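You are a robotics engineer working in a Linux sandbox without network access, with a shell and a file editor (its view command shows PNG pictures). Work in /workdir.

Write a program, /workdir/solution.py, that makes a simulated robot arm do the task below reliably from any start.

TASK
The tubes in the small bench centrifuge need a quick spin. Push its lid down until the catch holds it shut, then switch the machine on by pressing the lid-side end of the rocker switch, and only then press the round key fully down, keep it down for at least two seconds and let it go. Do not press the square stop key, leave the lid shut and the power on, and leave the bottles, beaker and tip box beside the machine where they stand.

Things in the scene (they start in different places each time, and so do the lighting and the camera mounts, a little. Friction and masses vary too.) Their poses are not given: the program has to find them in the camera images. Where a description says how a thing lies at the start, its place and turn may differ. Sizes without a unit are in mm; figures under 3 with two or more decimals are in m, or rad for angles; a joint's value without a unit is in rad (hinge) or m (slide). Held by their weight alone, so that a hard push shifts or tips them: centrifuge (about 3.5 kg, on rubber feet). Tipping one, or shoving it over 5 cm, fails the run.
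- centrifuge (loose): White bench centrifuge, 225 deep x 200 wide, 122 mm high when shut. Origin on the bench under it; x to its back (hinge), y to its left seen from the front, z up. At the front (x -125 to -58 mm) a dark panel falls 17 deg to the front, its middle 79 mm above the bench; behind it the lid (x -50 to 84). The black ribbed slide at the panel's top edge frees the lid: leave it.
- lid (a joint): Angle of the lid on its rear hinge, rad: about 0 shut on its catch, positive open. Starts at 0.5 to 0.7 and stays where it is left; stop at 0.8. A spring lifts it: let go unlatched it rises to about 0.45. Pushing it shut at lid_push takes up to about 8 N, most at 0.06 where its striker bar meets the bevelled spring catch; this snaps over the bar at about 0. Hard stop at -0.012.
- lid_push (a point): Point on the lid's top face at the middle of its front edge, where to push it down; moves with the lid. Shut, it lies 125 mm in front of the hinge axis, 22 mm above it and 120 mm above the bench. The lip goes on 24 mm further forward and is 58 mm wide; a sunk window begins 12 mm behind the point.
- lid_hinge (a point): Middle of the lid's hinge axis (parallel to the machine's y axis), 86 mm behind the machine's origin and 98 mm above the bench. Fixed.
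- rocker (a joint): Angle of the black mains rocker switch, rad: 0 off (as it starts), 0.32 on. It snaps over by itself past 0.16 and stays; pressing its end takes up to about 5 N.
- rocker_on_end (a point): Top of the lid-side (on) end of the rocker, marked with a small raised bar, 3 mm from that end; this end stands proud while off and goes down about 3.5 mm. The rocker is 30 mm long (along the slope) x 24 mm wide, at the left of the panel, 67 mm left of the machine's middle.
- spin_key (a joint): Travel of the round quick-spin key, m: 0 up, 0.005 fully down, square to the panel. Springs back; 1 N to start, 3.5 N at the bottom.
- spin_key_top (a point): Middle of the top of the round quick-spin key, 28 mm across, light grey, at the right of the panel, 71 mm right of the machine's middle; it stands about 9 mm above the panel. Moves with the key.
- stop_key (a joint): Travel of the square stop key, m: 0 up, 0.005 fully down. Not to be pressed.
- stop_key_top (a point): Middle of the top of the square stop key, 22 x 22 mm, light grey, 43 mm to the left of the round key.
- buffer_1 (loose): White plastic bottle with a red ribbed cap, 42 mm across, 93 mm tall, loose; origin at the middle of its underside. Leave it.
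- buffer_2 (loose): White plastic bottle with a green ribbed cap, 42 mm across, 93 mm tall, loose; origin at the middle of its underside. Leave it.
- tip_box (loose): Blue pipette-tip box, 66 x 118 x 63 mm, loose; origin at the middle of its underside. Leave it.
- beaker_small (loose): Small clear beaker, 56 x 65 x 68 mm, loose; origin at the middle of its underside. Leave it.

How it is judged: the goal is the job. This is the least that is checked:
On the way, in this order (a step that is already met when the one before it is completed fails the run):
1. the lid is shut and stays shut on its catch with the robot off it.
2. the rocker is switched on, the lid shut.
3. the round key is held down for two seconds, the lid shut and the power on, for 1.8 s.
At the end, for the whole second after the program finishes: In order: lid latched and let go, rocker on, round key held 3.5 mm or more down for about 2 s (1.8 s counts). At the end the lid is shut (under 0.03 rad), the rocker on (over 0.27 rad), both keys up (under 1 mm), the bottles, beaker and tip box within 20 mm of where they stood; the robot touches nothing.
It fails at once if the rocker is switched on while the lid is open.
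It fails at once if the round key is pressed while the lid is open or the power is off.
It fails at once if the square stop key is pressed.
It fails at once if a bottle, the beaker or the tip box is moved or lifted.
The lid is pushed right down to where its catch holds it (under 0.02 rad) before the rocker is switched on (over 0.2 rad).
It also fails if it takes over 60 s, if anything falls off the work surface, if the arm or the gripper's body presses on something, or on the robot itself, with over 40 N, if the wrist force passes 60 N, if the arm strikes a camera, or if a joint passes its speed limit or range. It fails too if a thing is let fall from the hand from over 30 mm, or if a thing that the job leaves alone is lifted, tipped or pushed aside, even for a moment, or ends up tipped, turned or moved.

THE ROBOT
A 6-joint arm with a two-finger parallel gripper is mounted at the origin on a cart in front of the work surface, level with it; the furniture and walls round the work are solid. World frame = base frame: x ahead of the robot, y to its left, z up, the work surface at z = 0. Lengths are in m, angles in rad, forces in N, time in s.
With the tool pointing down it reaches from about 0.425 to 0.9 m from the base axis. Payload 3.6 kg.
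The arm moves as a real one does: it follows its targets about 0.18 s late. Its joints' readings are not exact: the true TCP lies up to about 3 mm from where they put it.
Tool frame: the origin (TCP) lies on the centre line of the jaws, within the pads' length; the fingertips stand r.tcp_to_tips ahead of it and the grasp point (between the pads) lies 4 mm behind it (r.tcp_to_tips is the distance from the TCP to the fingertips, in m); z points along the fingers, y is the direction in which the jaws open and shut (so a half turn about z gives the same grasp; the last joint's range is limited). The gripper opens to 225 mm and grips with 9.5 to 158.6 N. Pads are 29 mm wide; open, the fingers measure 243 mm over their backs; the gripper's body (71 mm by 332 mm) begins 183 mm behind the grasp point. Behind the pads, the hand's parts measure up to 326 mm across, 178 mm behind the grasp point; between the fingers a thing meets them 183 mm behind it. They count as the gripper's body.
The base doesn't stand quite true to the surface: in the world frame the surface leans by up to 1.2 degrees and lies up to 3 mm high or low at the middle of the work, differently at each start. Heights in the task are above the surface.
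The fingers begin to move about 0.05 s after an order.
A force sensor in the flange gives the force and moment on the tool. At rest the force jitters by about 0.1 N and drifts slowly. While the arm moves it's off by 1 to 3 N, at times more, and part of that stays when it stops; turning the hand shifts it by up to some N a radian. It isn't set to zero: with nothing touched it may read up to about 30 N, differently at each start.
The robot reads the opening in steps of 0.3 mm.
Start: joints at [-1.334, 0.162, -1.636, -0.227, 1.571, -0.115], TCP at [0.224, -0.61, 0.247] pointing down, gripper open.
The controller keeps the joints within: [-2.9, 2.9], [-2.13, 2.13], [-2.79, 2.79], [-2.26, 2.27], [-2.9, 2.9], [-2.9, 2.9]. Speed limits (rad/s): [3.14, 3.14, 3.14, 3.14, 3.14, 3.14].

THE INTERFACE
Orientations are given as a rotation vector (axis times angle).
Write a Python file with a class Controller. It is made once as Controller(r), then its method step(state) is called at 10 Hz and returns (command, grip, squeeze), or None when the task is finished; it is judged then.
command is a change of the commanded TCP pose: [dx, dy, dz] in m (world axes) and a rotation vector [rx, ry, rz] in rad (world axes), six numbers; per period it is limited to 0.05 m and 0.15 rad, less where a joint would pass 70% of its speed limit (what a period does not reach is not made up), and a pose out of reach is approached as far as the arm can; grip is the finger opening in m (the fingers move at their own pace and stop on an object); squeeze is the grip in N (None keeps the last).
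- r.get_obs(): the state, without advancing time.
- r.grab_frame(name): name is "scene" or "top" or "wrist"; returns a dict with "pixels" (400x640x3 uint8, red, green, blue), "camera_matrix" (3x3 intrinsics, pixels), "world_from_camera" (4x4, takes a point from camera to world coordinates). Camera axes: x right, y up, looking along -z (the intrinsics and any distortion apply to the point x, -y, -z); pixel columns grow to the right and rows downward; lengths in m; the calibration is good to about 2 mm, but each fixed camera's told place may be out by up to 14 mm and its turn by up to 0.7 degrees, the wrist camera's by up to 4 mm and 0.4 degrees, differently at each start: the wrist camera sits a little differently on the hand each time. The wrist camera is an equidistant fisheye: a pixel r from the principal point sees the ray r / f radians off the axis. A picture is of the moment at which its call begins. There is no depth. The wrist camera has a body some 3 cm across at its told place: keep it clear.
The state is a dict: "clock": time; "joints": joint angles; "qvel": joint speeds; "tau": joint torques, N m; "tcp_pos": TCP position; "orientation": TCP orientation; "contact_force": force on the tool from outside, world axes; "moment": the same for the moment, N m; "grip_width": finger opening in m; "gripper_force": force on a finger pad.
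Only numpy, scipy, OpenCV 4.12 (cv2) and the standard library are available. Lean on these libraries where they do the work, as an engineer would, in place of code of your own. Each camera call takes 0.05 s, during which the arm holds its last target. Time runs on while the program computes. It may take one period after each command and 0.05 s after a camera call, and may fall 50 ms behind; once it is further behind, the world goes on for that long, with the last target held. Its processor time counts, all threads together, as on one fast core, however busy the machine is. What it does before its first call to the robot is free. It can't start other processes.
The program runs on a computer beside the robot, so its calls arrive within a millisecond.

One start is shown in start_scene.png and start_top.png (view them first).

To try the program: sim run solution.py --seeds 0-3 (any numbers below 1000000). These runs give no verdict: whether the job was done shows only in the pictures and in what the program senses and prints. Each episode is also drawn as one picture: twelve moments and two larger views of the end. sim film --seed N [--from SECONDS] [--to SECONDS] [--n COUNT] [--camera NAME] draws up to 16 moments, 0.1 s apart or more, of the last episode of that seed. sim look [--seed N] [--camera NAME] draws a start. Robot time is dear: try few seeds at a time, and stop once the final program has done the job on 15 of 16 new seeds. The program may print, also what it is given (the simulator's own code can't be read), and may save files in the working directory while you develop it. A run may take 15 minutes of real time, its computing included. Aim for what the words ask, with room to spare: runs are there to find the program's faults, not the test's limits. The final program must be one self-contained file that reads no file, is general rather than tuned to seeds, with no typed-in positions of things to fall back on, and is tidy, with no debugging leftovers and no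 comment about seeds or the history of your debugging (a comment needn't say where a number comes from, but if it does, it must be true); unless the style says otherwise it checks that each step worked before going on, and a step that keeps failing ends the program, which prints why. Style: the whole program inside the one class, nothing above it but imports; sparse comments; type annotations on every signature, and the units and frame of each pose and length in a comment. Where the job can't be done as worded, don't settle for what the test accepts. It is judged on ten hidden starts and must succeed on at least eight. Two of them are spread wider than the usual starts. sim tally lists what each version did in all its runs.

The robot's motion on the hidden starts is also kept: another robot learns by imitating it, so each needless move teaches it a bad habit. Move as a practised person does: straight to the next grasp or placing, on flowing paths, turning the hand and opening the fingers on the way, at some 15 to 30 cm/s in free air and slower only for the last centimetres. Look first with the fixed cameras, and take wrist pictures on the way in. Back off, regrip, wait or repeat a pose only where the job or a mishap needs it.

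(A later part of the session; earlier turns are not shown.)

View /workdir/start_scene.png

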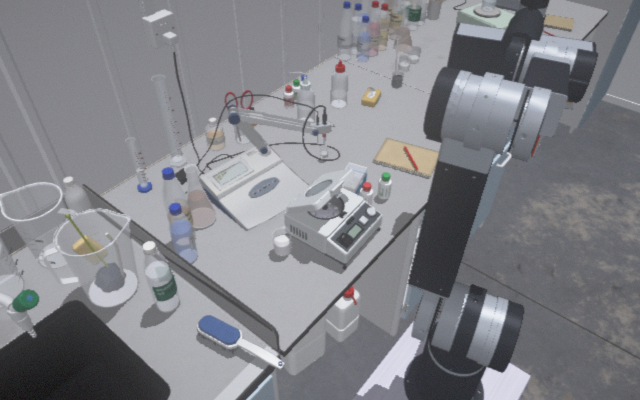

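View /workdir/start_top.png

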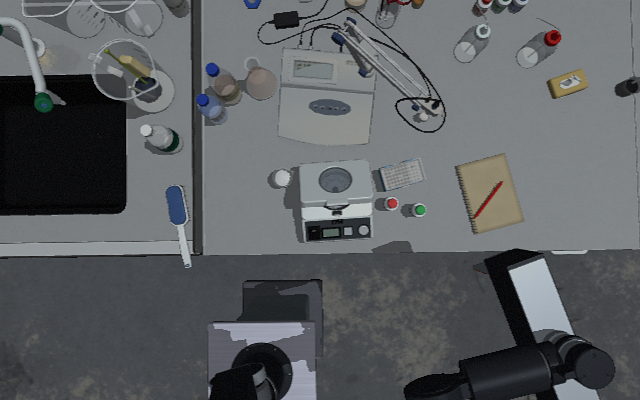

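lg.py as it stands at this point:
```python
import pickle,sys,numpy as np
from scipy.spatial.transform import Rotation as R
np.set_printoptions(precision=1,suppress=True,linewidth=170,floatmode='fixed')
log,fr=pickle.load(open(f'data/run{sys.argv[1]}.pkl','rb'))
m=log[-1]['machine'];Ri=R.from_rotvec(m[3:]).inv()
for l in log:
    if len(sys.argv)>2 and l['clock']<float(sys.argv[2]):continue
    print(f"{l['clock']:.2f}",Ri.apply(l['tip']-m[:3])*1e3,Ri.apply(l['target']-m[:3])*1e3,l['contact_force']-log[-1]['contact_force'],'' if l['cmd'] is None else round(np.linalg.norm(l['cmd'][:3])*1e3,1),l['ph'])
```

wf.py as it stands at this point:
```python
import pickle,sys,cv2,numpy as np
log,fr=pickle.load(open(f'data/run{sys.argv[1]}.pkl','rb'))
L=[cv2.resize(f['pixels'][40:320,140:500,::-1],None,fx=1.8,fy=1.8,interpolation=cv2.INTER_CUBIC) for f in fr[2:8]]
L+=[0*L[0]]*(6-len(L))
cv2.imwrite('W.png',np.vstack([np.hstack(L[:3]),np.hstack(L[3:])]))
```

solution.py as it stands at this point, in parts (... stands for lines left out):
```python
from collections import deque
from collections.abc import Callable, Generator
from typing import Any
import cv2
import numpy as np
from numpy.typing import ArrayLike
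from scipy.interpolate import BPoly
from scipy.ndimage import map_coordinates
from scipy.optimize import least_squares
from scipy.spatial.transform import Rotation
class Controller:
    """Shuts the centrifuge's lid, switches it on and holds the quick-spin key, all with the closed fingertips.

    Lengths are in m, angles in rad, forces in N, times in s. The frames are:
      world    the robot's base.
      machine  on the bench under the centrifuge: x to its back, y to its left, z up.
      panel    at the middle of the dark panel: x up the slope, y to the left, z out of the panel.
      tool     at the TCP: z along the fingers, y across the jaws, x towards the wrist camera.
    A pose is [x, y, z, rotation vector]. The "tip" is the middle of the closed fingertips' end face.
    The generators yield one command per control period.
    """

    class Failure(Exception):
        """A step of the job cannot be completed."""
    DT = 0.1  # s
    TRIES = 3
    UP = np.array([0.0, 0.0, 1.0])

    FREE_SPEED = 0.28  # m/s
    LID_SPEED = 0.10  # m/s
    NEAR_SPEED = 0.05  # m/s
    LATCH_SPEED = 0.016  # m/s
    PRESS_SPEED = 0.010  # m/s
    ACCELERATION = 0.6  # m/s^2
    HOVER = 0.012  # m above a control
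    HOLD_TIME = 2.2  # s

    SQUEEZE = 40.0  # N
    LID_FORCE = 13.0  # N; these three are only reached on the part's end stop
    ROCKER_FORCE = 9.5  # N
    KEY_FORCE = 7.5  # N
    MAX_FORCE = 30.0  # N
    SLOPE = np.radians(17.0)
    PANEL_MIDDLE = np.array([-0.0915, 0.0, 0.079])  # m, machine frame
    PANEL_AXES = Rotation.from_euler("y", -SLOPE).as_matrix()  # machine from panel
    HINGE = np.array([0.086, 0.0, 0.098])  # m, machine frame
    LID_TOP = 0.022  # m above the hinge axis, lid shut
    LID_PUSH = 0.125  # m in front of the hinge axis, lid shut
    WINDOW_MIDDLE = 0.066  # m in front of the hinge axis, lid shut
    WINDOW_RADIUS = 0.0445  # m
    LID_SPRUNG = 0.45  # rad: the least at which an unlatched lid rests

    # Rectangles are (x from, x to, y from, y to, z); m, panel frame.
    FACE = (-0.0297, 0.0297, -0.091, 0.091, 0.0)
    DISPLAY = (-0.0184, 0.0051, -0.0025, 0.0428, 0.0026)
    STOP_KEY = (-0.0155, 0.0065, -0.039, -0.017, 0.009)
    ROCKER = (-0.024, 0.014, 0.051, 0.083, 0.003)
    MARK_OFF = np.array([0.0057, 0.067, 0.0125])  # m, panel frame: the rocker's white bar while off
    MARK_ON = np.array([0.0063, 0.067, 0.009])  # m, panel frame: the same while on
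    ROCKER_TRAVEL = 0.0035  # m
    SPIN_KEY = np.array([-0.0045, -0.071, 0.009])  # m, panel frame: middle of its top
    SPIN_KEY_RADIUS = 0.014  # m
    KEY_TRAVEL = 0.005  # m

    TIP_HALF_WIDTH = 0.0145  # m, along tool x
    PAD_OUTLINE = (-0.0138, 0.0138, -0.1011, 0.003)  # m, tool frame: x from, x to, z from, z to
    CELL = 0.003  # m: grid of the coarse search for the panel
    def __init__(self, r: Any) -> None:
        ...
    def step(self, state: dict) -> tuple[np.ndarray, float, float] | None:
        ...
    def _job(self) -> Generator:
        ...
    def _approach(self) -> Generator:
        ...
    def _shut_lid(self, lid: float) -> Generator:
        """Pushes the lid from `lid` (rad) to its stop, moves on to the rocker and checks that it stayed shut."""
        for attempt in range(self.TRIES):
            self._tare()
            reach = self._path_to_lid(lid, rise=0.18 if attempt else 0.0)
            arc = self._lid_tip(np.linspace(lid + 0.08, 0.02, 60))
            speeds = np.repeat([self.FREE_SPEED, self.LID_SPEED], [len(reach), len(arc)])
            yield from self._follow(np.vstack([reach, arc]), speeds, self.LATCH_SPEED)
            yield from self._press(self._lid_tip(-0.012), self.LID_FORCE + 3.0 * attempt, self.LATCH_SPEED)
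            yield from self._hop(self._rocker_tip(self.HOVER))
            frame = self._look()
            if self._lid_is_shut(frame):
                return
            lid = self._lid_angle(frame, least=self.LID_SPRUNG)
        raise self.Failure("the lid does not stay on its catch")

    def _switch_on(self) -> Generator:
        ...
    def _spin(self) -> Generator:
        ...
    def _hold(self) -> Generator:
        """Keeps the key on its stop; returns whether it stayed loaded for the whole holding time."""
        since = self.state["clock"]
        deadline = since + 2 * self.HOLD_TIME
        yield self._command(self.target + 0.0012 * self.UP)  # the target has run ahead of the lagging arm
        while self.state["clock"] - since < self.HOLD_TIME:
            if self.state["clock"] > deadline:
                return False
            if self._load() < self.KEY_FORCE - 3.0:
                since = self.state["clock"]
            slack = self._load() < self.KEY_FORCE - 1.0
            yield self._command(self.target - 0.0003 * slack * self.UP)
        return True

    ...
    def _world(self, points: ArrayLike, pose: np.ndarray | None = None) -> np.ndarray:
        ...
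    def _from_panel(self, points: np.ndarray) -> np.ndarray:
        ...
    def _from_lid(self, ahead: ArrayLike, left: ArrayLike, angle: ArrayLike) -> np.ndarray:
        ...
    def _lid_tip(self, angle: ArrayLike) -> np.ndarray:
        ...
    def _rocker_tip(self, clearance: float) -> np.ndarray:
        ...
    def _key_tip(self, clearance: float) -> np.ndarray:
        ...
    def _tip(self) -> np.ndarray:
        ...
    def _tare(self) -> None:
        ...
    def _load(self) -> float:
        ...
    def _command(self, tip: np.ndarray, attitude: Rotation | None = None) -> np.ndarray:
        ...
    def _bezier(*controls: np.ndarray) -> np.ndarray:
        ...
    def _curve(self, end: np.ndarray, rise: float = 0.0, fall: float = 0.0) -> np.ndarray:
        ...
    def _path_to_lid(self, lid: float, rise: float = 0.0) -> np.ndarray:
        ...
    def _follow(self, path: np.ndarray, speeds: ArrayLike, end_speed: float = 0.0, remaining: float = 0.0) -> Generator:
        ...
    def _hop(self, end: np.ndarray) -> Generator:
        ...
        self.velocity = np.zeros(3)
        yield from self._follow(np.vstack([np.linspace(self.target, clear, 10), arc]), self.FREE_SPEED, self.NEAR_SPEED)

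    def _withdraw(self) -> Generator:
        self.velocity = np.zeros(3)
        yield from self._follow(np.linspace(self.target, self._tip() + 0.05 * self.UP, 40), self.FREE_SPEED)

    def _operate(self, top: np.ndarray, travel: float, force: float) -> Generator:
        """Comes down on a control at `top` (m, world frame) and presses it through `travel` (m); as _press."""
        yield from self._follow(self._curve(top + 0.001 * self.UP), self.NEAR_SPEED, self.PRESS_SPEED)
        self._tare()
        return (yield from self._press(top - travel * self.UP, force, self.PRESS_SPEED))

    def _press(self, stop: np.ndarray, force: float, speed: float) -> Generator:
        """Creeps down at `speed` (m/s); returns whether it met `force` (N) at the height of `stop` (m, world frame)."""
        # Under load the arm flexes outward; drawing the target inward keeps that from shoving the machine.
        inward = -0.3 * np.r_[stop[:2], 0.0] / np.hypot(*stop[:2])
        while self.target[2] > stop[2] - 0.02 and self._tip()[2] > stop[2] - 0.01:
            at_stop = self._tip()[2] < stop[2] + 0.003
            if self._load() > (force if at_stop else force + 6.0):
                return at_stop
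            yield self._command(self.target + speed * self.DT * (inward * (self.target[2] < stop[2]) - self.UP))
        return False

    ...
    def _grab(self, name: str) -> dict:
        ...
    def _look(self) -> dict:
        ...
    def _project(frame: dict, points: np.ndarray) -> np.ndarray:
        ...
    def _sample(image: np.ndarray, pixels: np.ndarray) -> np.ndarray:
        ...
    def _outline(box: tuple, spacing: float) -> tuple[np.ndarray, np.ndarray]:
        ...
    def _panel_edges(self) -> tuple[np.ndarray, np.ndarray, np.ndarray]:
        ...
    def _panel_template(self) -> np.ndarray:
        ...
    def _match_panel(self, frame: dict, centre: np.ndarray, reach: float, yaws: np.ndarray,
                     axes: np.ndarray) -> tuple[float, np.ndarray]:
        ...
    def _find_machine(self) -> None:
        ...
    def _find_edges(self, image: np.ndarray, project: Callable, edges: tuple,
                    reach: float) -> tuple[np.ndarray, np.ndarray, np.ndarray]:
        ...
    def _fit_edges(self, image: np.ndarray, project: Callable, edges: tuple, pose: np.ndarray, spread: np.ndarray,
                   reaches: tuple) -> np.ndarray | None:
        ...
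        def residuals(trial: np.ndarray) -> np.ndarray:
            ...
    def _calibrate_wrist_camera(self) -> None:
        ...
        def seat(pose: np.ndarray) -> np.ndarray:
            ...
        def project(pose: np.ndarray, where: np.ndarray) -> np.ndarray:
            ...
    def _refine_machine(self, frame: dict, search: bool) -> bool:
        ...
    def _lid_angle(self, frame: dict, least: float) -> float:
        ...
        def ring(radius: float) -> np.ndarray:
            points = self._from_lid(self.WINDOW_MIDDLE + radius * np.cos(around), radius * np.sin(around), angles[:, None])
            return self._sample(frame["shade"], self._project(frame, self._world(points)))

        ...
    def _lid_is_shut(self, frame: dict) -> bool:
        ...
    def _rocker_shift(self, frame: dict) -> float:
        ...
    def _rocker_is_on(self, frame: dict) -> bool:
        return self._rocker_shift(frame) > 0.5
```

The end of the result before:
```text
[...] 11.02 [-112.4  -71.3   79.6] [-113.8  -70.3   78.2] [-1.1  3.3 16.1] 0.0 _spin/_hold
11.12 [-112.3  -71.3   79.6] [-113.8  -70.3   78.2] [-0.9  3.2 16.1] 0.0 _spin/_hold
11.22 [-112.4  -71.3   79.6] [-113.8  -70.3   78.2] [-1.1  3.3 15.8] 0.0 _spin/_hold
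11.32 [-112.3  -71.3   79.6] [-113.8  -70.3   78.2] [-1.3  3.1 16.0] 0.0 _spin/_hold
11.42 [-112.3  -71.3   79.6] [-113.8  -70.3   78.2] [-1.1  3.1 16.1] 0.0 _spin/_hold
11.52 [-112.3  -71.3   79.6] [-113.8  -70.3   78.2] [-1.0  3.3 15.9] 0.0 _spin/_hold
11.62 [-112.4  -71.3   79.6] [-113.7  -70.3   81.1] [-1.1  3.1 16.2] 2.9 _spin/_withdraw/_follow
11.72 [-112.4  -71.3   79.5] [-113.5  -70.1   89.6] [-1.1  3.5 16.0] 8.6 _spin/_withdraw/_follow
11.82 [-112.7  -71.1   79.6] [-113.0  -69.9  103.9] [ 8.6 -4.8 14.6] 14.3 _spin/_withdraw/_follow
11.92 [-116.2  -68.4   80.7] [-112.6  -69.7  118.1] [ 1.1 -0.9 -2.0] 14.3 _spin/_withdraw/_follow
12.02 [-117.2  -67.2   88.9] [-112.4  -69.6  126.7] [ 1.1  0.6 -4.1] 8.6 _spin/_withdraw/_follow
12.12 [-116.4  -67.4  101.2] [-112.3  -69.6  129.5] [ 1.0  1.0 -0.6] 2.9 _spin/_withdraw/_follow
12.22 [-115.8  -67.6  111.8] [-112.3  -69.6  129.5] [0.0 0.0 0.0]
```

```bash
cd /workdir; python3 - <<'E'
s=open('solution.py').read()
def rep(a,b):
    global s
    assert s.count(a)==1,a
    s=s.replace(a,b)
rep("MARK_ON = np.array([0.0063","MARK_ON = np.array([0.0076")
rep("    PRESS_SPEED = 0.010  # m/s\n","    PRESS_SPEED = 0.011  # m/s\n    LOADED_SPEED = 0.006  # m/s\n")
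rep("    LATCH_SPEED","    LIFT_SPEED = 0.07  # m/s\n    LATCH_SPEED") if s.count("    LATCH_SPEED")==1 else None
a=s.index("    def _hop");b=s.index("    def _operate")
s=s[:a]+'''    def _hop(self, end: np.ndarray, bow: float = 0.03, end_speed: float = NEAR_SPEED) -> Generator:
        """Lifts straight off what it touches and goes on to `end` (m, world frame), bowed upward by `bow` (m)."""
        clear = np.r_[self._tip()[:2], max(self._tip()[2], self.target[2]) + 0.008]
        lift = np.linspace(self.target, clear, 10)
        arc = self._bezier(clear, clear + bow * self.UP, end + bow * self.UP, end)
        speeds = np.repeat([self.LIFT_SPEED, self.FREE_SPEED], [len(lift), len(arc)])
        self.velocity = np.zeros(3)
        yield from self._follow(np.vstack([lift, arc]), speeds, end_speed)

    def _withdraw(self) -> Generator:
        yield from self._hop(self._tip() + 0.05 * self.UP, bow=0.0, end_speed=0.0)

'''+s[b:]
rep("force, self.PRESS_SPEED))","force, self.PRESS_SPEED, self.LOADED_SPEED))")
rep("self.LID_FORCE + 3.0 * attempt, self.LATCH_SPEED)","force, self.LATCH_SPEED, self.LATCH_SPEED)")
rep("            yield from self._press(self._lid_tip(-0.012)","            force = self.LID_FORCE + 3.0 * attempt\n            yield from self._press(self._lid_tip(self.LID_STOP)")
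rep("    LID_SPRUNG =","    LID_STOP = -0.012  # rad\n    LID_SPRUNG =")
rep('''force: float, speed: float) -> Generator:
        """Creeps down at `speed` (m/s); returns whether it met `force` (N) at the height of `stop` (m, world frame)."""''','''force: float, speed: float, loaded_speed: float) -> Generator:
        """Creeps down at `speed`, once loaded at `loaded_speed` (m/s).
        Returns whether it met `force` (N) at the height of `stop` (m, world frame)."""''')
rep('''                return at_stop
''','''                return at_stop
            if self._load() > 2.5:
                speed = loaded_speed
''')
rep("self.target + 0.0012 * self.UP","self.target + 0.001 * self.UP")
open('solution.py','w').write(s)
w=open('wrap.txt').read().replace("force,speed)","force,*a)")
open('wrap.txt','w').write(w)
E
grep -n LIFT_SPEED solution.py
cat solution.py wrap.txt > dbg2.py; cat >> dbg2.py <<'E'
Base2=Controller
class Controller(Base2):
    n=0; m=0
    def _refine_machine(s,frame,search):
        s.m+=1
        return False if s.m<=2 else Base2._refine_machine(s,frame,search)
    def _press(s,stop,force,*a):
        s.n+=1
        if s.n in (1,3,5):
            print('INJECT skip press',s.n)
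            if s.n==1: yield s._command(s.target+[0,0,.006]); yield s._command(s.target)
            return False
        return (yield from Base2._press(s,stop,force,*a))
E
sim run dbg2.py --seeds 4; python3 lg.py 6 5 | head -60;  python3 wf.py 6
```

View /workdir/W.png

```text
36:    LIFT_SPEED = 0.07  # m/s
281:        speeds = np.repeat([self.LIFT_SPEED, self.FREE_SPEED], [len(lift), len(arc)])
seed 4: ran (22.69 s, 0.14 s of it while the program computed)
  peaks (forces smoothed over 0.04 s; joint_speed as a share of its limit): {'wrist_N': 22.47, 'joint_speed': 0.26}
  printed:
    refine 3.04 True [ 0.5435 -0.1265  0.0013  0.0035 -0.0005 -0.1881]
       lid 0.695 rocker 0.02
    INJECT skip press 1
    refine 6.19 True [ 0.5449 -0.1273  0.0042  0.0023  0.0069 -0.1896]
       lid 0.42 rocker 0.14
       lid 0.45 rocker 0.14
    press 9.14 True [-1.   0.2 -8.6] 16.5
    refine 10.04 True [ 0.5451 -0.1273  0.0041 -0.002   0.0002 -0.186 ]
       lid 0.005 rocker 0.28
    INJECT skip press 3
    refine 11.49 True [ 0.5437 -0.1267  0.0022  0.0024 -0.0009 -0.1839]
       lid 0.035 rocker 0.18
    press 14.04 True [ 0.4 -0.4 -1.6] 13.5
    refine 15.14 True [ 0.5436 -0.1267  0.0024  0.001  -0.     -0.1825]
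       lid 0.015 rocker 1.2
    INJECT skip press 5
    refine 16.19 True [ 0.5434 -0.1266  0.0021  0.0027 -0.0003 -0.1843]
    press 18.54 True [ 0.5 -0.2 -0.9] 11.1
    refine 21.34 True [ 0.5433 -0.1261  0.0016  0.0064 -0.0006 -0.1834]
       lid 0.03 rocker 1.28
    Done: lid latched, power on, quick-spin key held and let go.
    saved 6
seed 4 drawn, picture: /workdir/pics/film_20_4.png
1 run
5.09 [-29.2   1.3 137.1] [-33.8   0.1 128.4] [2.0 0.9 2.9] 6.0 _shut_lid/_press
5.19 [-31.1   1.1 130.6] [-33.8   0.1 128.4] [5.4 1.8 3.1] 0.0 _shut_lid/_press
5.29 [-31.9   0.8 129.4] [-33.2   0.3 131.2] [5.6 1.8 4.9] 2.9 _shut_lid/_hop/_follow
5.39 [-31.9   0.7 129.4] [-31.9   0.8 137.9] [4.6 2.7 5.3] 6.8 _shut_lid/_hop/_follow
5.49 [-32.8   0.8 128.9] [-35.0   4.4 146.4] [ 6.6 -2.5  5.0] 9.7 _shut_lid/_hop/_follow
5.59 [-35.6   1.3 129.6] [-45.3  15.9 149.1] [ 2.4 -0.5 -1.8] 15.7 _shut_lid/_hop/_follow
5.69 [-37.1   2.3 136.7] [-59.4  31.8 144.4] [ 2.9 -4.6  1.0] 21.7 _shut_lid/_hop/_follow
5.79 [-40.2   8.9 145.2] [-74.3  48.5 134.2] [ 2.5 -4.0  3.0] 24.6 _shut_lid/_hop/_follow
5.89 [-47.7  21.2 148.6] [-84.6  60.0 122.6] [ 2.6 -5.5  6.4] 19.4 _shut_lid/_hop/_follow
5.99 [-62.9  36.5 141.3] [-90.0  66.0 111.7] [ 0.9 -3.3  3.5] 13.5 _shut_lid/_hop/_follow
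6.09 [-75.5  49.9 131.0] [-91.2  67.3 104.1] [-0.6  1.3 -0.6] 7.8 _shut_lid/_hop/_follow
6.19 [-83.9  58.9 120.6] [-91.3  67.5 115.0] [-1.8  1.4 -1.7] 10.9 _shut_lid/_follow
6.34 [-88.5  64.8 112.6] [-90.8  67.3 131.8] [-1.0 -0.2 -1.2] 16.8 _shut_lid/_follow
6.44 [-90.3  66.1 112.6] [-88.5  66.0 154.6] [ 0.3 -0.7 -3.5] 22.9 _shut_lid/_follow
6.54 [-93.7  66.7 119.8] [-82.9  62.0 181.3] [ 0.3  0.0 -4.6] 27.6 _shut_lid/_follow
6.64 [-91.8  66.7 137.3] [-72.6  54.4 206.3] [-0.5 -0.6 -2.4] 28.0 _shut_lid/_follow
6.74 [-87.3  65.3 160.1] [-56.7  42.4 225.8] [-1.8  2.1 -1.8] 27.9 _shut_lid/_follow
6.84 [-79.0  60.3 184.5] [-35.6  26.3 233.9] [ 0.5  1.6 -1.4] 27.7 _shut_lid/_follow
6.94 [-65.8  51.3 208.8] [-15.4  10.7 225.7] [-0.1  2.9  4.2] 26.8 _shut_lid/_follow
7.04 [-48.4  38.7 224.3] [ -4.9   2.6 208.5] [-0.4  0.2  3.8] 21.7 _shut_lid/_follow
7.14 [-31.6  24.9 225.5] [ -2.0   0.2 193.2] [ 1.3 -1.8  2.4] 15.8 _shut_lid/_follow
7.24 [-19.0  14.0 215.2] [ -5.1  -0.0 183.7] [-1.4 -1.7 -4.2] 10.0 _shut_lid/_follow
7.34 [ -7.4   6.8 206.4] [-11.0  -0.0 175.5] [ 3.4 -2.0  1.5] 10.0 _shut_lid/_follow
7.44 [ -5.3   3.9 195.3] [-16.2  -0.0 167.0] [ 0.6 -1.0 -1.4] 10.0 _shut_lid/_follow
7.54 [ -8.0   2.9 185.6] [-20.8  -0.0 158.1] [ 1.1 -0.4  0.2] 10.0 _shut_lid/_follow
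7.64 [-12.1   1.9 176.2] [-24.8  -0.1 148.8] [-0.4  2.1  4.2] 10.0 _shut_lid/_follow
7.74 [-16.7   1.1 166.6] [-28.0  -0.1 139.3] [-0.0  1.1  4.5] 10.0 _shut_lid/_follow
7.84 [-21.3   0.5 156.5] [-30.4  -0.1 130.1] [-1.1  1.8  4.2] 9.6 _shut_lid/_follow
7.94 [-25.2   0.3 146.8] [-31.4  -0.1 125.5] [-2.4  3.4  4.6] 4.6 _shut_lid/_follow
8.04 [-28.4   0.2 137.6] [-31.4  -0.1 123.9] [-3.1  1.8  4.3] 1.6 _shut_lid/_press/_press/_press
8.14 [-30.3   0.1 130.8] [-31.4  -0.1 122.3] [-5.2  2.6  8.0] 1.6 _shut_lid/_press/_press/_press
8.24 [-31.2   0.1 126.9] [-31.4  -0.2 120.7] [-7.0  4.0  9.7] 1.6 _shut_lid/_press/_press/_press
8.34 [-31.5   0.0 124.4] [-31.9  -0.1 119.1] [-5.2  2.4  5.8] 1.7 _shut_lid/_press/_press/_press
8.44 [-31.7  -0.0 122.5] [-32.4  -0.1 117.5] [-4.9  1.9  5.2] 1.7 _shut_lid/_press/_press/_press
8.54 [-31.9  -0.0 120.8] [-32.8  -0.1 115.9] [-4.8  1.5  5.0] 1.7 _shut_lid/_press/_press/_press
8.64 [-32.2  -0.1 119.3] [-33.3  -0.1 114.3] [-3.4  0.7  5.0] 1.7 _shut_lid/_press/_press/_press
8.74 [-32.5  -0.1 117.8] [-33.8  -0.1 112.7] [-3.6  1.3  6.4] 1.7 _shut_lid/_press/_press/_press
8.84 [-32.7  -0.1 116.5] [-34.3  -0.1 111.1] [-4.7  1.9  9.8] 1.7 _shut_lid/_press/_press/_press
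8.94 [-32.8  -0.2 115.3] [-34.8  -0.1 109.5] [-5.1  2.6 12.7] 1.7 _shut_lid/_press/_press/_press
9.04 [-33.0  -0.2 114.0] [-35.2  -0.1 107.9] [-6.5  2.9 16.3] 1.7 _shut_lid/_press/_press/_press
9.14 [-33.2  -0.2 112.7] [-34.7  -0.1 111.0] [-6.4  3.0 19.6] 3.1 _shut_lid/_hop/_follow
9.24 [-33.3  -0.2 111.7] [-33.6  -0.1 118.0] [-6.0  3.7 20.2] 7.0 _shut_lid/_hop/_follow
9.34 [-33.3  -0.2 111.7] [-33.9   0.7 126.1] [-6.4  3.7 20.8] 8.2 _shut_lid/_hop/_follow
9.44 [-33.6  -0.1 112.8] [-40.6   8.9 134.8] [11.6 -1.7 11.2] 13.7 _shut_lid/_hop/_follow
9.54 [-35.6   0.2 117.1] [-53.3  24.3 137.6] [ 4.6 -2.4  3.5] 20.2 _shut_lid/_hop/_follow
9.64 [-41.4   4.1 122.9] [-69.0  43.4 133.9] [ 2.1 -3.1 -0.2] 25.0 _shut_lid/_hop/_follow
9.74 [-45.9  14.5 132.8] [-81.0  57.9 125.5] [ 2.6 -4.0  4.3] 20.6 _shut_lid/_hop/_follow
9.84 [-55.7  29.7 135.8] [-87.4  65.6 115.4] [ 1.3 -1.6  3.6] 14.3 _shut_lid/_hop/_follow
9.94 [-71.1  45.3 129.2] [-88.8  67.1 107.5] [-0.6  0.2 -0.2] 8.1 _shut_lid/_hop/_follow
10.04 [-80.7  56.3 121.0] [-89.2  67.5 103.2] [-2.7  0.4 -1.5] 4.4 _switch_on/_operate/_follow
10.19 [-86.4  63.8 112.3] [-89.5  67.4  98.8] [-0.4  0.6 -0.9] 4.4 _switch_on/_operate/_follow
10.29 [-87.1  65.6 109.1] [-89.5  67.1  95.7] [-0.5 -0.5  0.4] 3.1 _switch_on/_operate/_follow
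10.39 [-88.0  66.4 104.2] [-89.2  67.0  98.9] [-0.1 -0.2 -1.2] 3.3 _switch_on/_hop/_follow
10.49 [-88.8  66.6 100.1] [-88.6  66.7 106.0] [-0.4 -0.9 -1.7] 7.1 _switch_on/_hop/_follow
10.59 [-89.1  66.6  99.4] [-88.1  66.4 113.3] [-0.9 -0.7 -1.4] 7.3 _switch_on/_hop/_follow
10.69 [-91.7  66.8  98.8] [-89.2  59.9 122.1] [-1.0 -1.0 -3.5] 11.0 _switch_on/_hop/_follow
10.79 [-91.6  66.9 104.7] [-92.0  43.3 127.8] [ 0.6 -1.1 -2.5] 17.7 _switch_on/_hop/_follow
10.89 [-90.5  63.5 114.1] [-96.0  19.5 130.0] [ 0.3  2.2 -0.4] 24.3 _switch_on/_hop/_follow
10.99 [-91.1  52.0 122.2] [-100.8   -8.9  128.7] [ 1.5  3.3 -0.1] 28.8 _switch_on/_hop/_follow
11.09 [-93.4  33.2 127.0] [-105.2  -35.6  124.1] [ 0.1  2.0 -0.4] 27.5 _switch_on/_hop/_follow
```

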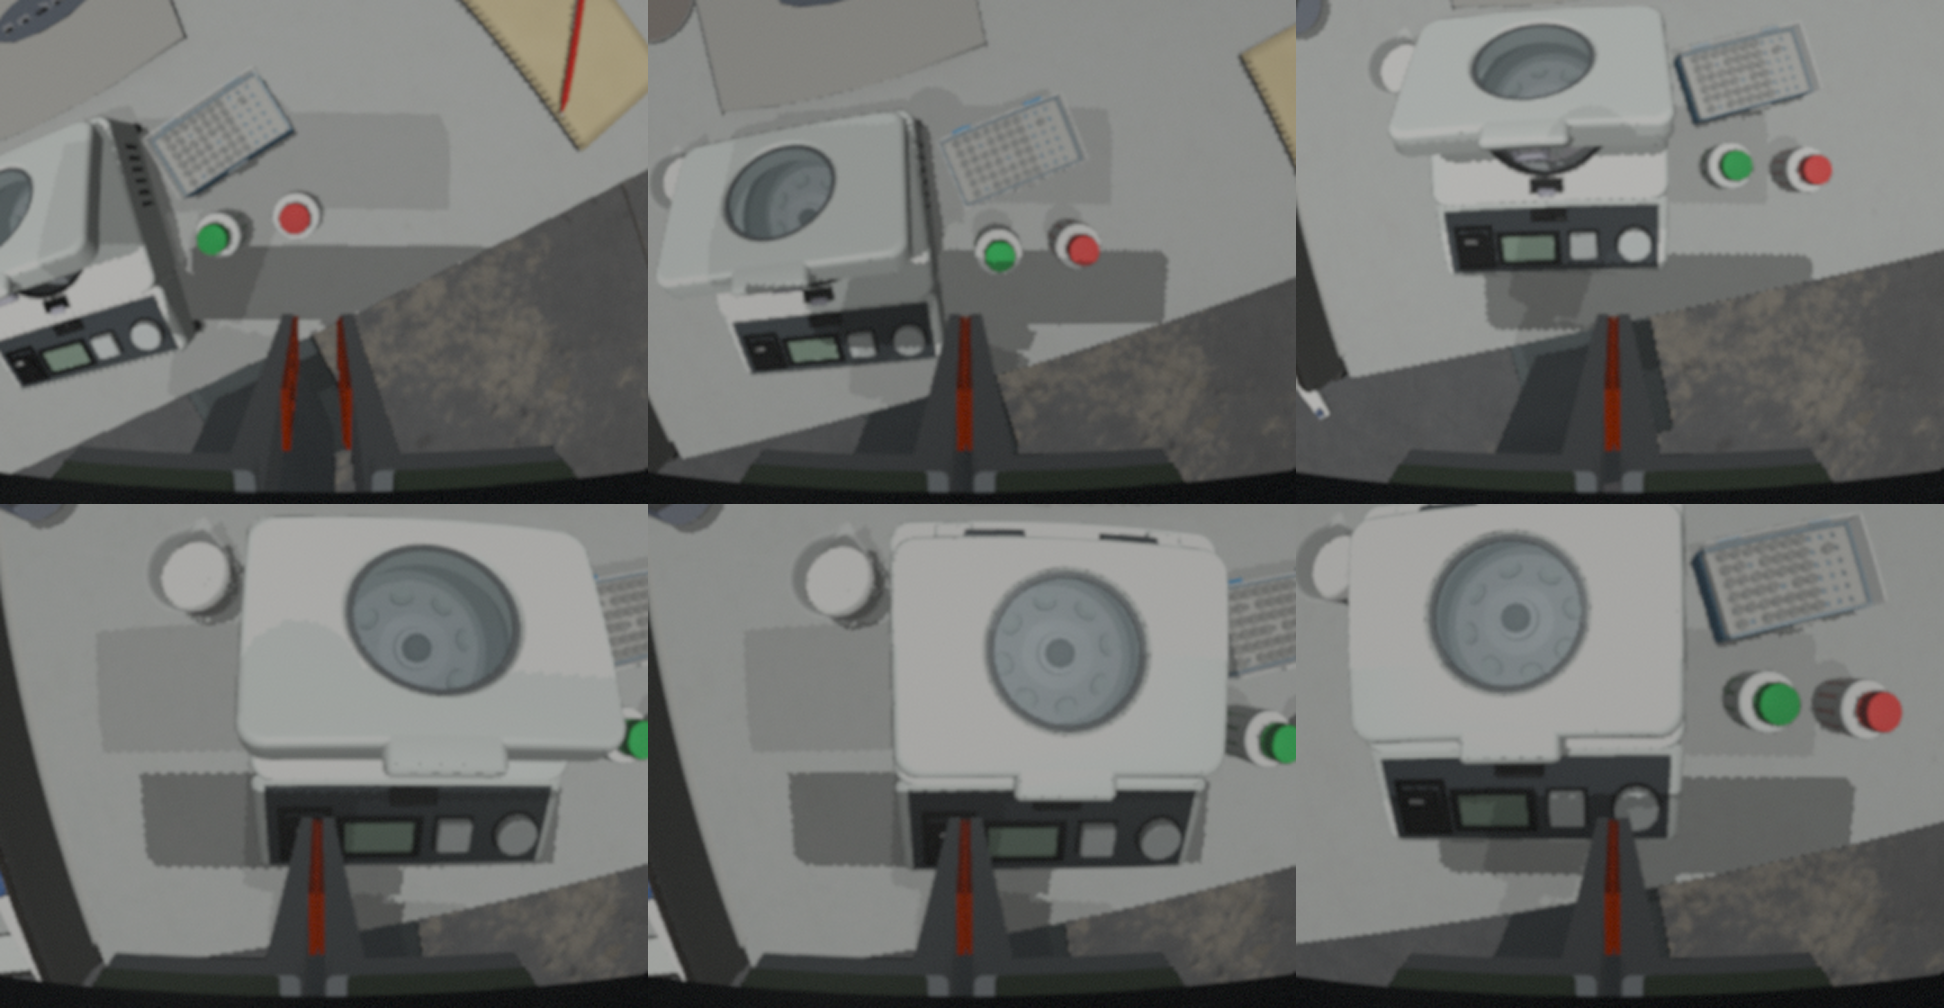

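```bash
cd /workdir; python3 - <<'E'
s=open('solution.py').read()
def rep(a,b):
    global s
    assert s.count(a)==1,a
    s=s.replace(a,b)
rep("self._rocker_shift(frame) > 0.5","self._rocker_shift(frame) > 0.6")
rep('''            points = self._from_lid(self.WINDOW_MIDDLE + radius * np.cos(around), radius * np.sin(around), angles[:, None])
''','''            ahead, left = self.WINDOW_MIDDLE + radius * np.cos(around), radius * np.sin(around)  # m
            points = self._from_lid(ahead, left, angles[:, None])
''')
rep("tool     at the TCP","tool     at the TCP")
open('solution.py','w').write(s)
E
awk 'length>120' solution.py; sim run solution.py --seeds 100-105
```

```text
seed 100: ran (13.67 s, 0.12 s of it while the program computed)
  peaks (forces smoothed over 0.04 s; joint_speed as a share of its limit): {'wrist_N': 20.57, 'joint_speed': 0.19}
  printed:
    Done: lid latched, power on, quick-spin key held and let go.
seed 101: ran (13.38 s, 0.13 s of it while the program computed)
  peaks (forces smoothed over 0.04 s; joint_speed as a share of its limit): {'wrist_N': 18.7, 'joint_speed': 0.17}
  printed:
    Done: lid latched, power on, quick-spin key held and let go.
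seed 102: ran (13.48 s, 0.13 s of it while the program computed)
  peaks (forces smoothed over 0.04 s; joint_speed as a share of its limit): {'wrist_N': 20.69, 'joint_speed': 0.18}
  printed:
    Done: lid latched, power on, quick-spin key held and let go.
seed 103: ran (13.28 s, 0.13 s of it while the program computed)
  peaks (forces smoothed over 0.04 s; joint_speed as a share of its limit): {'wrist_N': 19.19, 'joint_speed': 0.16}
  printed:
    Done: lid latched, power on, quick-spin key held and let go.
seed 104: ran (14.08 s, 0.13 s of it while the program computed)
  peaks (forces smoothed over 0.04 s; joint_speed as a share of its limit): {'wrist_N': 18.04, 'joint_speed': 0.2}
  printed:
    Done: lid latched, power on, quick-spin key held and let go.
seed 105: ran (13.77 s, 0.12 s of it while the program computed)
  peaks (forces smoothed over 0.04 s; joint_speed as a share of its limit): {'wrist_N': 18.57, 'joint_speed': 0.19}
  printed:
    Done: lid latched, power on, quick-spin key held and let go.
seed 100 drawn, picture: /workdir/pics/film_26_100.png
seed 101 drawn, picture: /workdir/pics/film_26_101.png
seed 102 drawn, picture: /workdir/pics/film_26_102.png
seed 103 drawn, picture: /workdir/pics/film_26_103.png
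seed 104 drawn, picture: /workdir/pics/film_26_104.png
seed 105 drawn, picture: /workdir/pics/film_26_105.png
6 run
```

View /workdir/pics/film_26_104.png

```bash
cd /workdir; sim run solution.py --seeds 106-115 | grep -v drawn
```

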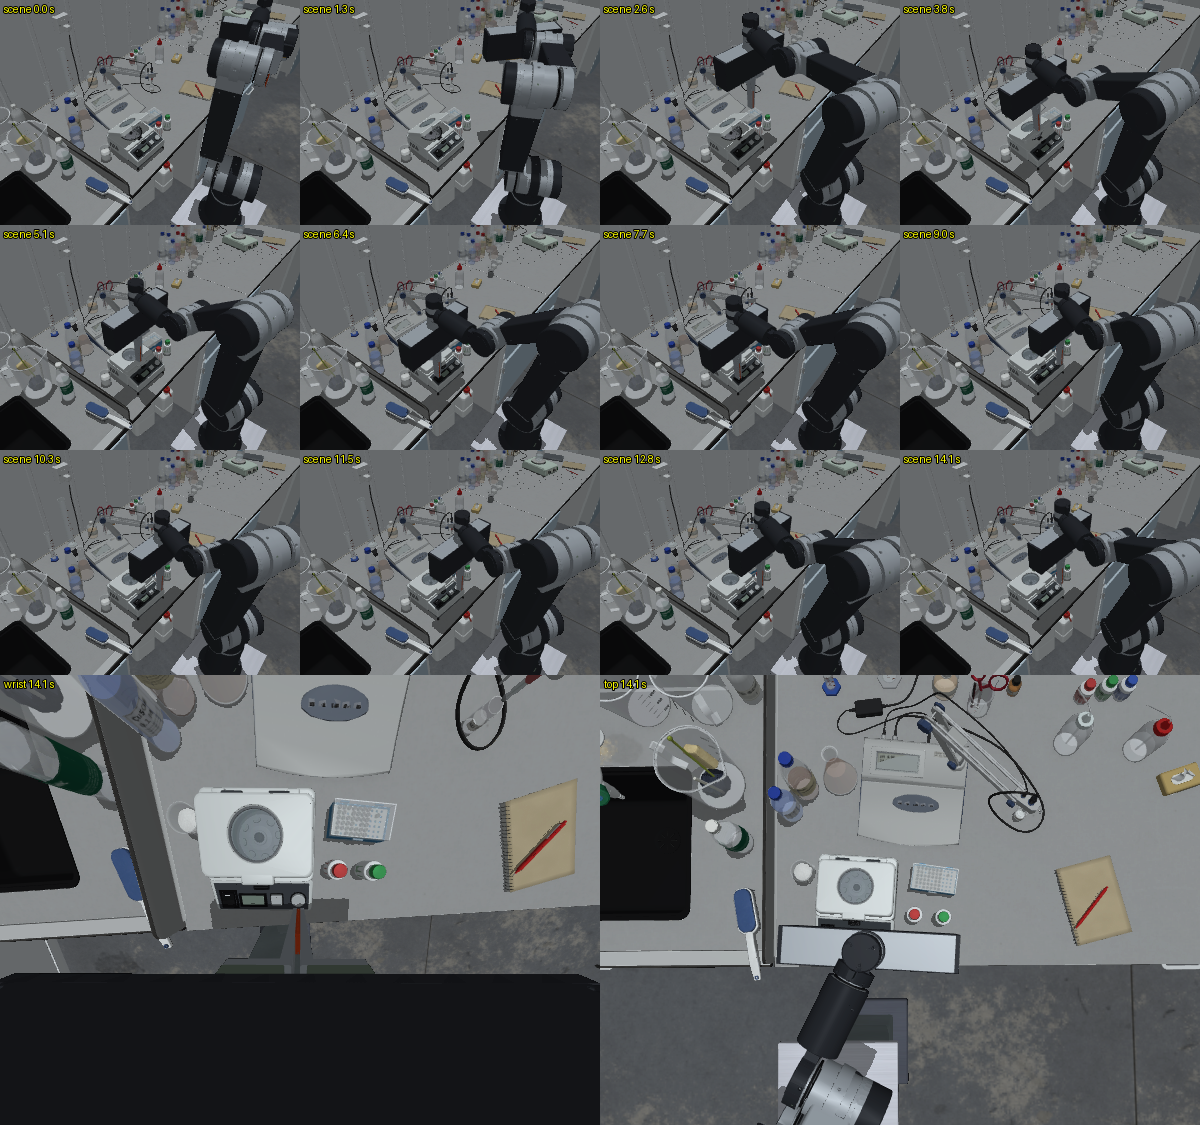

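```text
seed 106: ran (13.3 s, 0.15 s of it while the program computed)
  peaks (forces smoothed over 0.04 s; joint_speed as a share of its limit): {'wrist_N': 17.93, 'joint_speed': 0.17}
  printed:
    Done: lid latched, power on, quick-spin key held and let go.
seed 107: ran (13.6 s, 0.15 s of it while the program computed)
  peaks (forces smoothed over 0.04 s; joint_speed as a share of its limit): {'wrist_N': 19.71, 'joint_speed': 0.17}
  printed:
    Done: lid latched, power on, quick-spin key held and let go.
seed 108: ran (13.69 s, 0.14 s of it while the program computed)
  peaks (forces smoothed over 0.04 s; joint_speed as a share of its limit): {'wrist_N': 18.32, 'joint_speed': 0.18}
  printed:
    Done: lid latched, power on, quick-spin key held and let go.
seed 109: ran (13.42 s, 0.17 s of it while the program computed)
  peaks (forces smoothed over 0.04 s; joint_speed as a share of its limit): {'wrist_N': 18.29, 'joint_speed': 0.18}
  printed:
    Done: lid latched, power on, quick-spin key held and let go.
seed 110: ran (13.25 s, 0.1 s of it while the program computed)
  peaks (forces smoothed over 0.04 s; joint_speed as a share of its limit): {'wrist_N': 17.55, 'joint_speed': 0.19}
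  printed:
    Done: lid latched, power on, quick-spin key held and let go.
seed 111: ran (13.58 s, 0.13 s of it while the program computed)
  peaks (forces smoothed over 0.04 s; joint_speed as a share of its limit): {'wrist_N': 18.2, 'joint_speed': 0.17}
  printed:
    Done: lid latched, power on, quick-spin key held and let go.
seed 112: ran (13.17 s, 0.12 s of it while the program computed)
  peaks (forces smoothed over 0.04 s; joint_speed as a share of its limit): {'wrist_N': 23.67, 'joint_speed': 0.19}
  printed:
    Done: lid latched, power on, quick-spin key held and let go.
seed 113: ran (13.07 s, 0.12 s of it while the program computed)
  peaks (forces smoothed over 0.04 s; joint_speed as a share of its limit): {'wrist_N': 17.9, 'joint_speed': 0.16}
  printed:
    Done: lid latched, power on, quick-spin key held and let go.
seed 114: ran (12.89 s, 0.14 s of it while the program computed)
  peaks (forces smoothed over 0.04 s; joint_speed as a share of its limit): {'wrist_N': 16.75, 'joint_speed': 0.18}
  printed:
    Done: lid latched, power on, quick-spin key held and let go.
seed 115: ran (13.28 s, 0.13 s of it while the program computed)
  peaks (forces smoothed over 0.04 s; joint_speed as a share of its limit): {'wrist_N': 16.11, 'joint_speed': 0.2}
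  printed:
    Done: lid latched, power on, quick-spin key held and let go.
10 run
```

```bash
cd /workdir; python3 - <<'E'
import cv2,glob,numpy as np
L=[]
for s in range(100,116):
    im=cv2.imread(glob.glob(f'pics/film_*_{s}.png')[0])
    L.append(cv2.resize(im[760:940,150:430],None,fx=1.7,fy=1.7,interpolation=cv2.INTER_CUBIC))
cv2.imwrite('W.png',np.vstack([np.hstack(L[i:i+4]) for i in range(0,16,4)]))
E
sim tally; grep -n -i "seed\|debug\|open(" solution.py; python3 -m pyflakes solution.py 2>&1 | head; wc -l solution.py
```

View /workdir/W.png

```text
version 1, probe.py: 12 runs, on seeds 0-11; peak wrist force 0 N, highest fall 0 mm, largest shift of a thing to be left alone 0 mm
version 2, probe2.py: 1 runs, on seeds 0; peak wrist force 3 N, highest fall 0 mm, largest shift of a thing to be left alone 0 mm
version 3, dbg.py: 1 runs, on seeds 0; peak wrist force 23 N, highest fall 0 mm, largest shift of a thing to be left alone 0 mm
version 4, dbg.py: 1 runs, on seeds 1; peak wrist force 16 N, highest fall 0 mm, largest shift of a thing to be left alone 0 mm
version 5, dbg2.py: 1 runs, on seeds 2; peak wrist force 20 N, highest fall 0 mm, largest shift of a thing to be left alone 0 mm
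version 6, dbg.py: 3 runs, on seeds 3,7,11; peak wrist force 27 N, highest fall 0 mm, largest shift of a thing to be left alone 0 mm
version 7, dbg2.py: 1 runs, on seeds 4; peak wrist force 22 N, highest fall 0 mm, largest shift of a thing to be left alone 0 mm
version 8, solution.py as it stands: 16 runs, on seeds 100-115; peak wrist force 24 N, highest fall 0 mm, largest shift of a thing to be left alone 0 mm
506 solution.py
```

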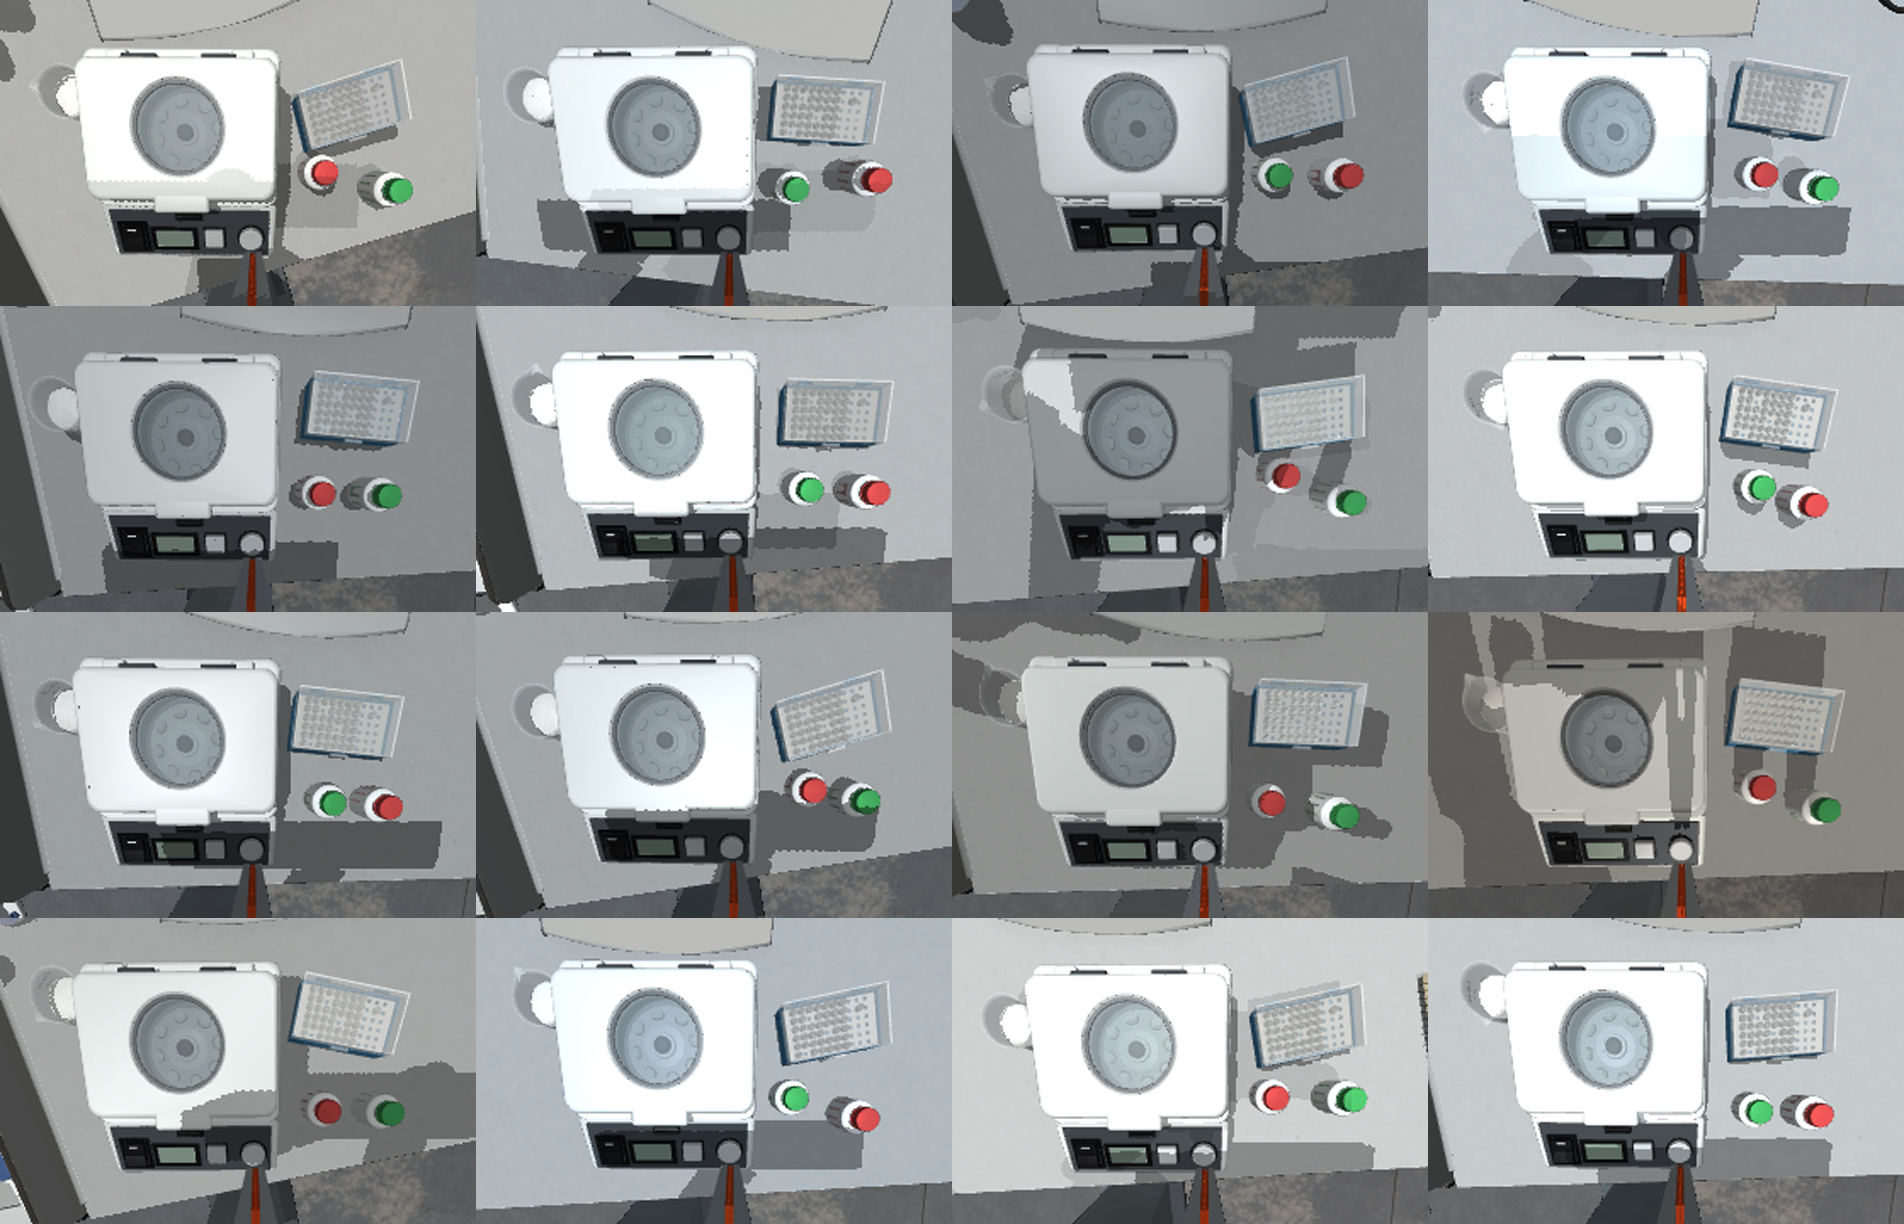

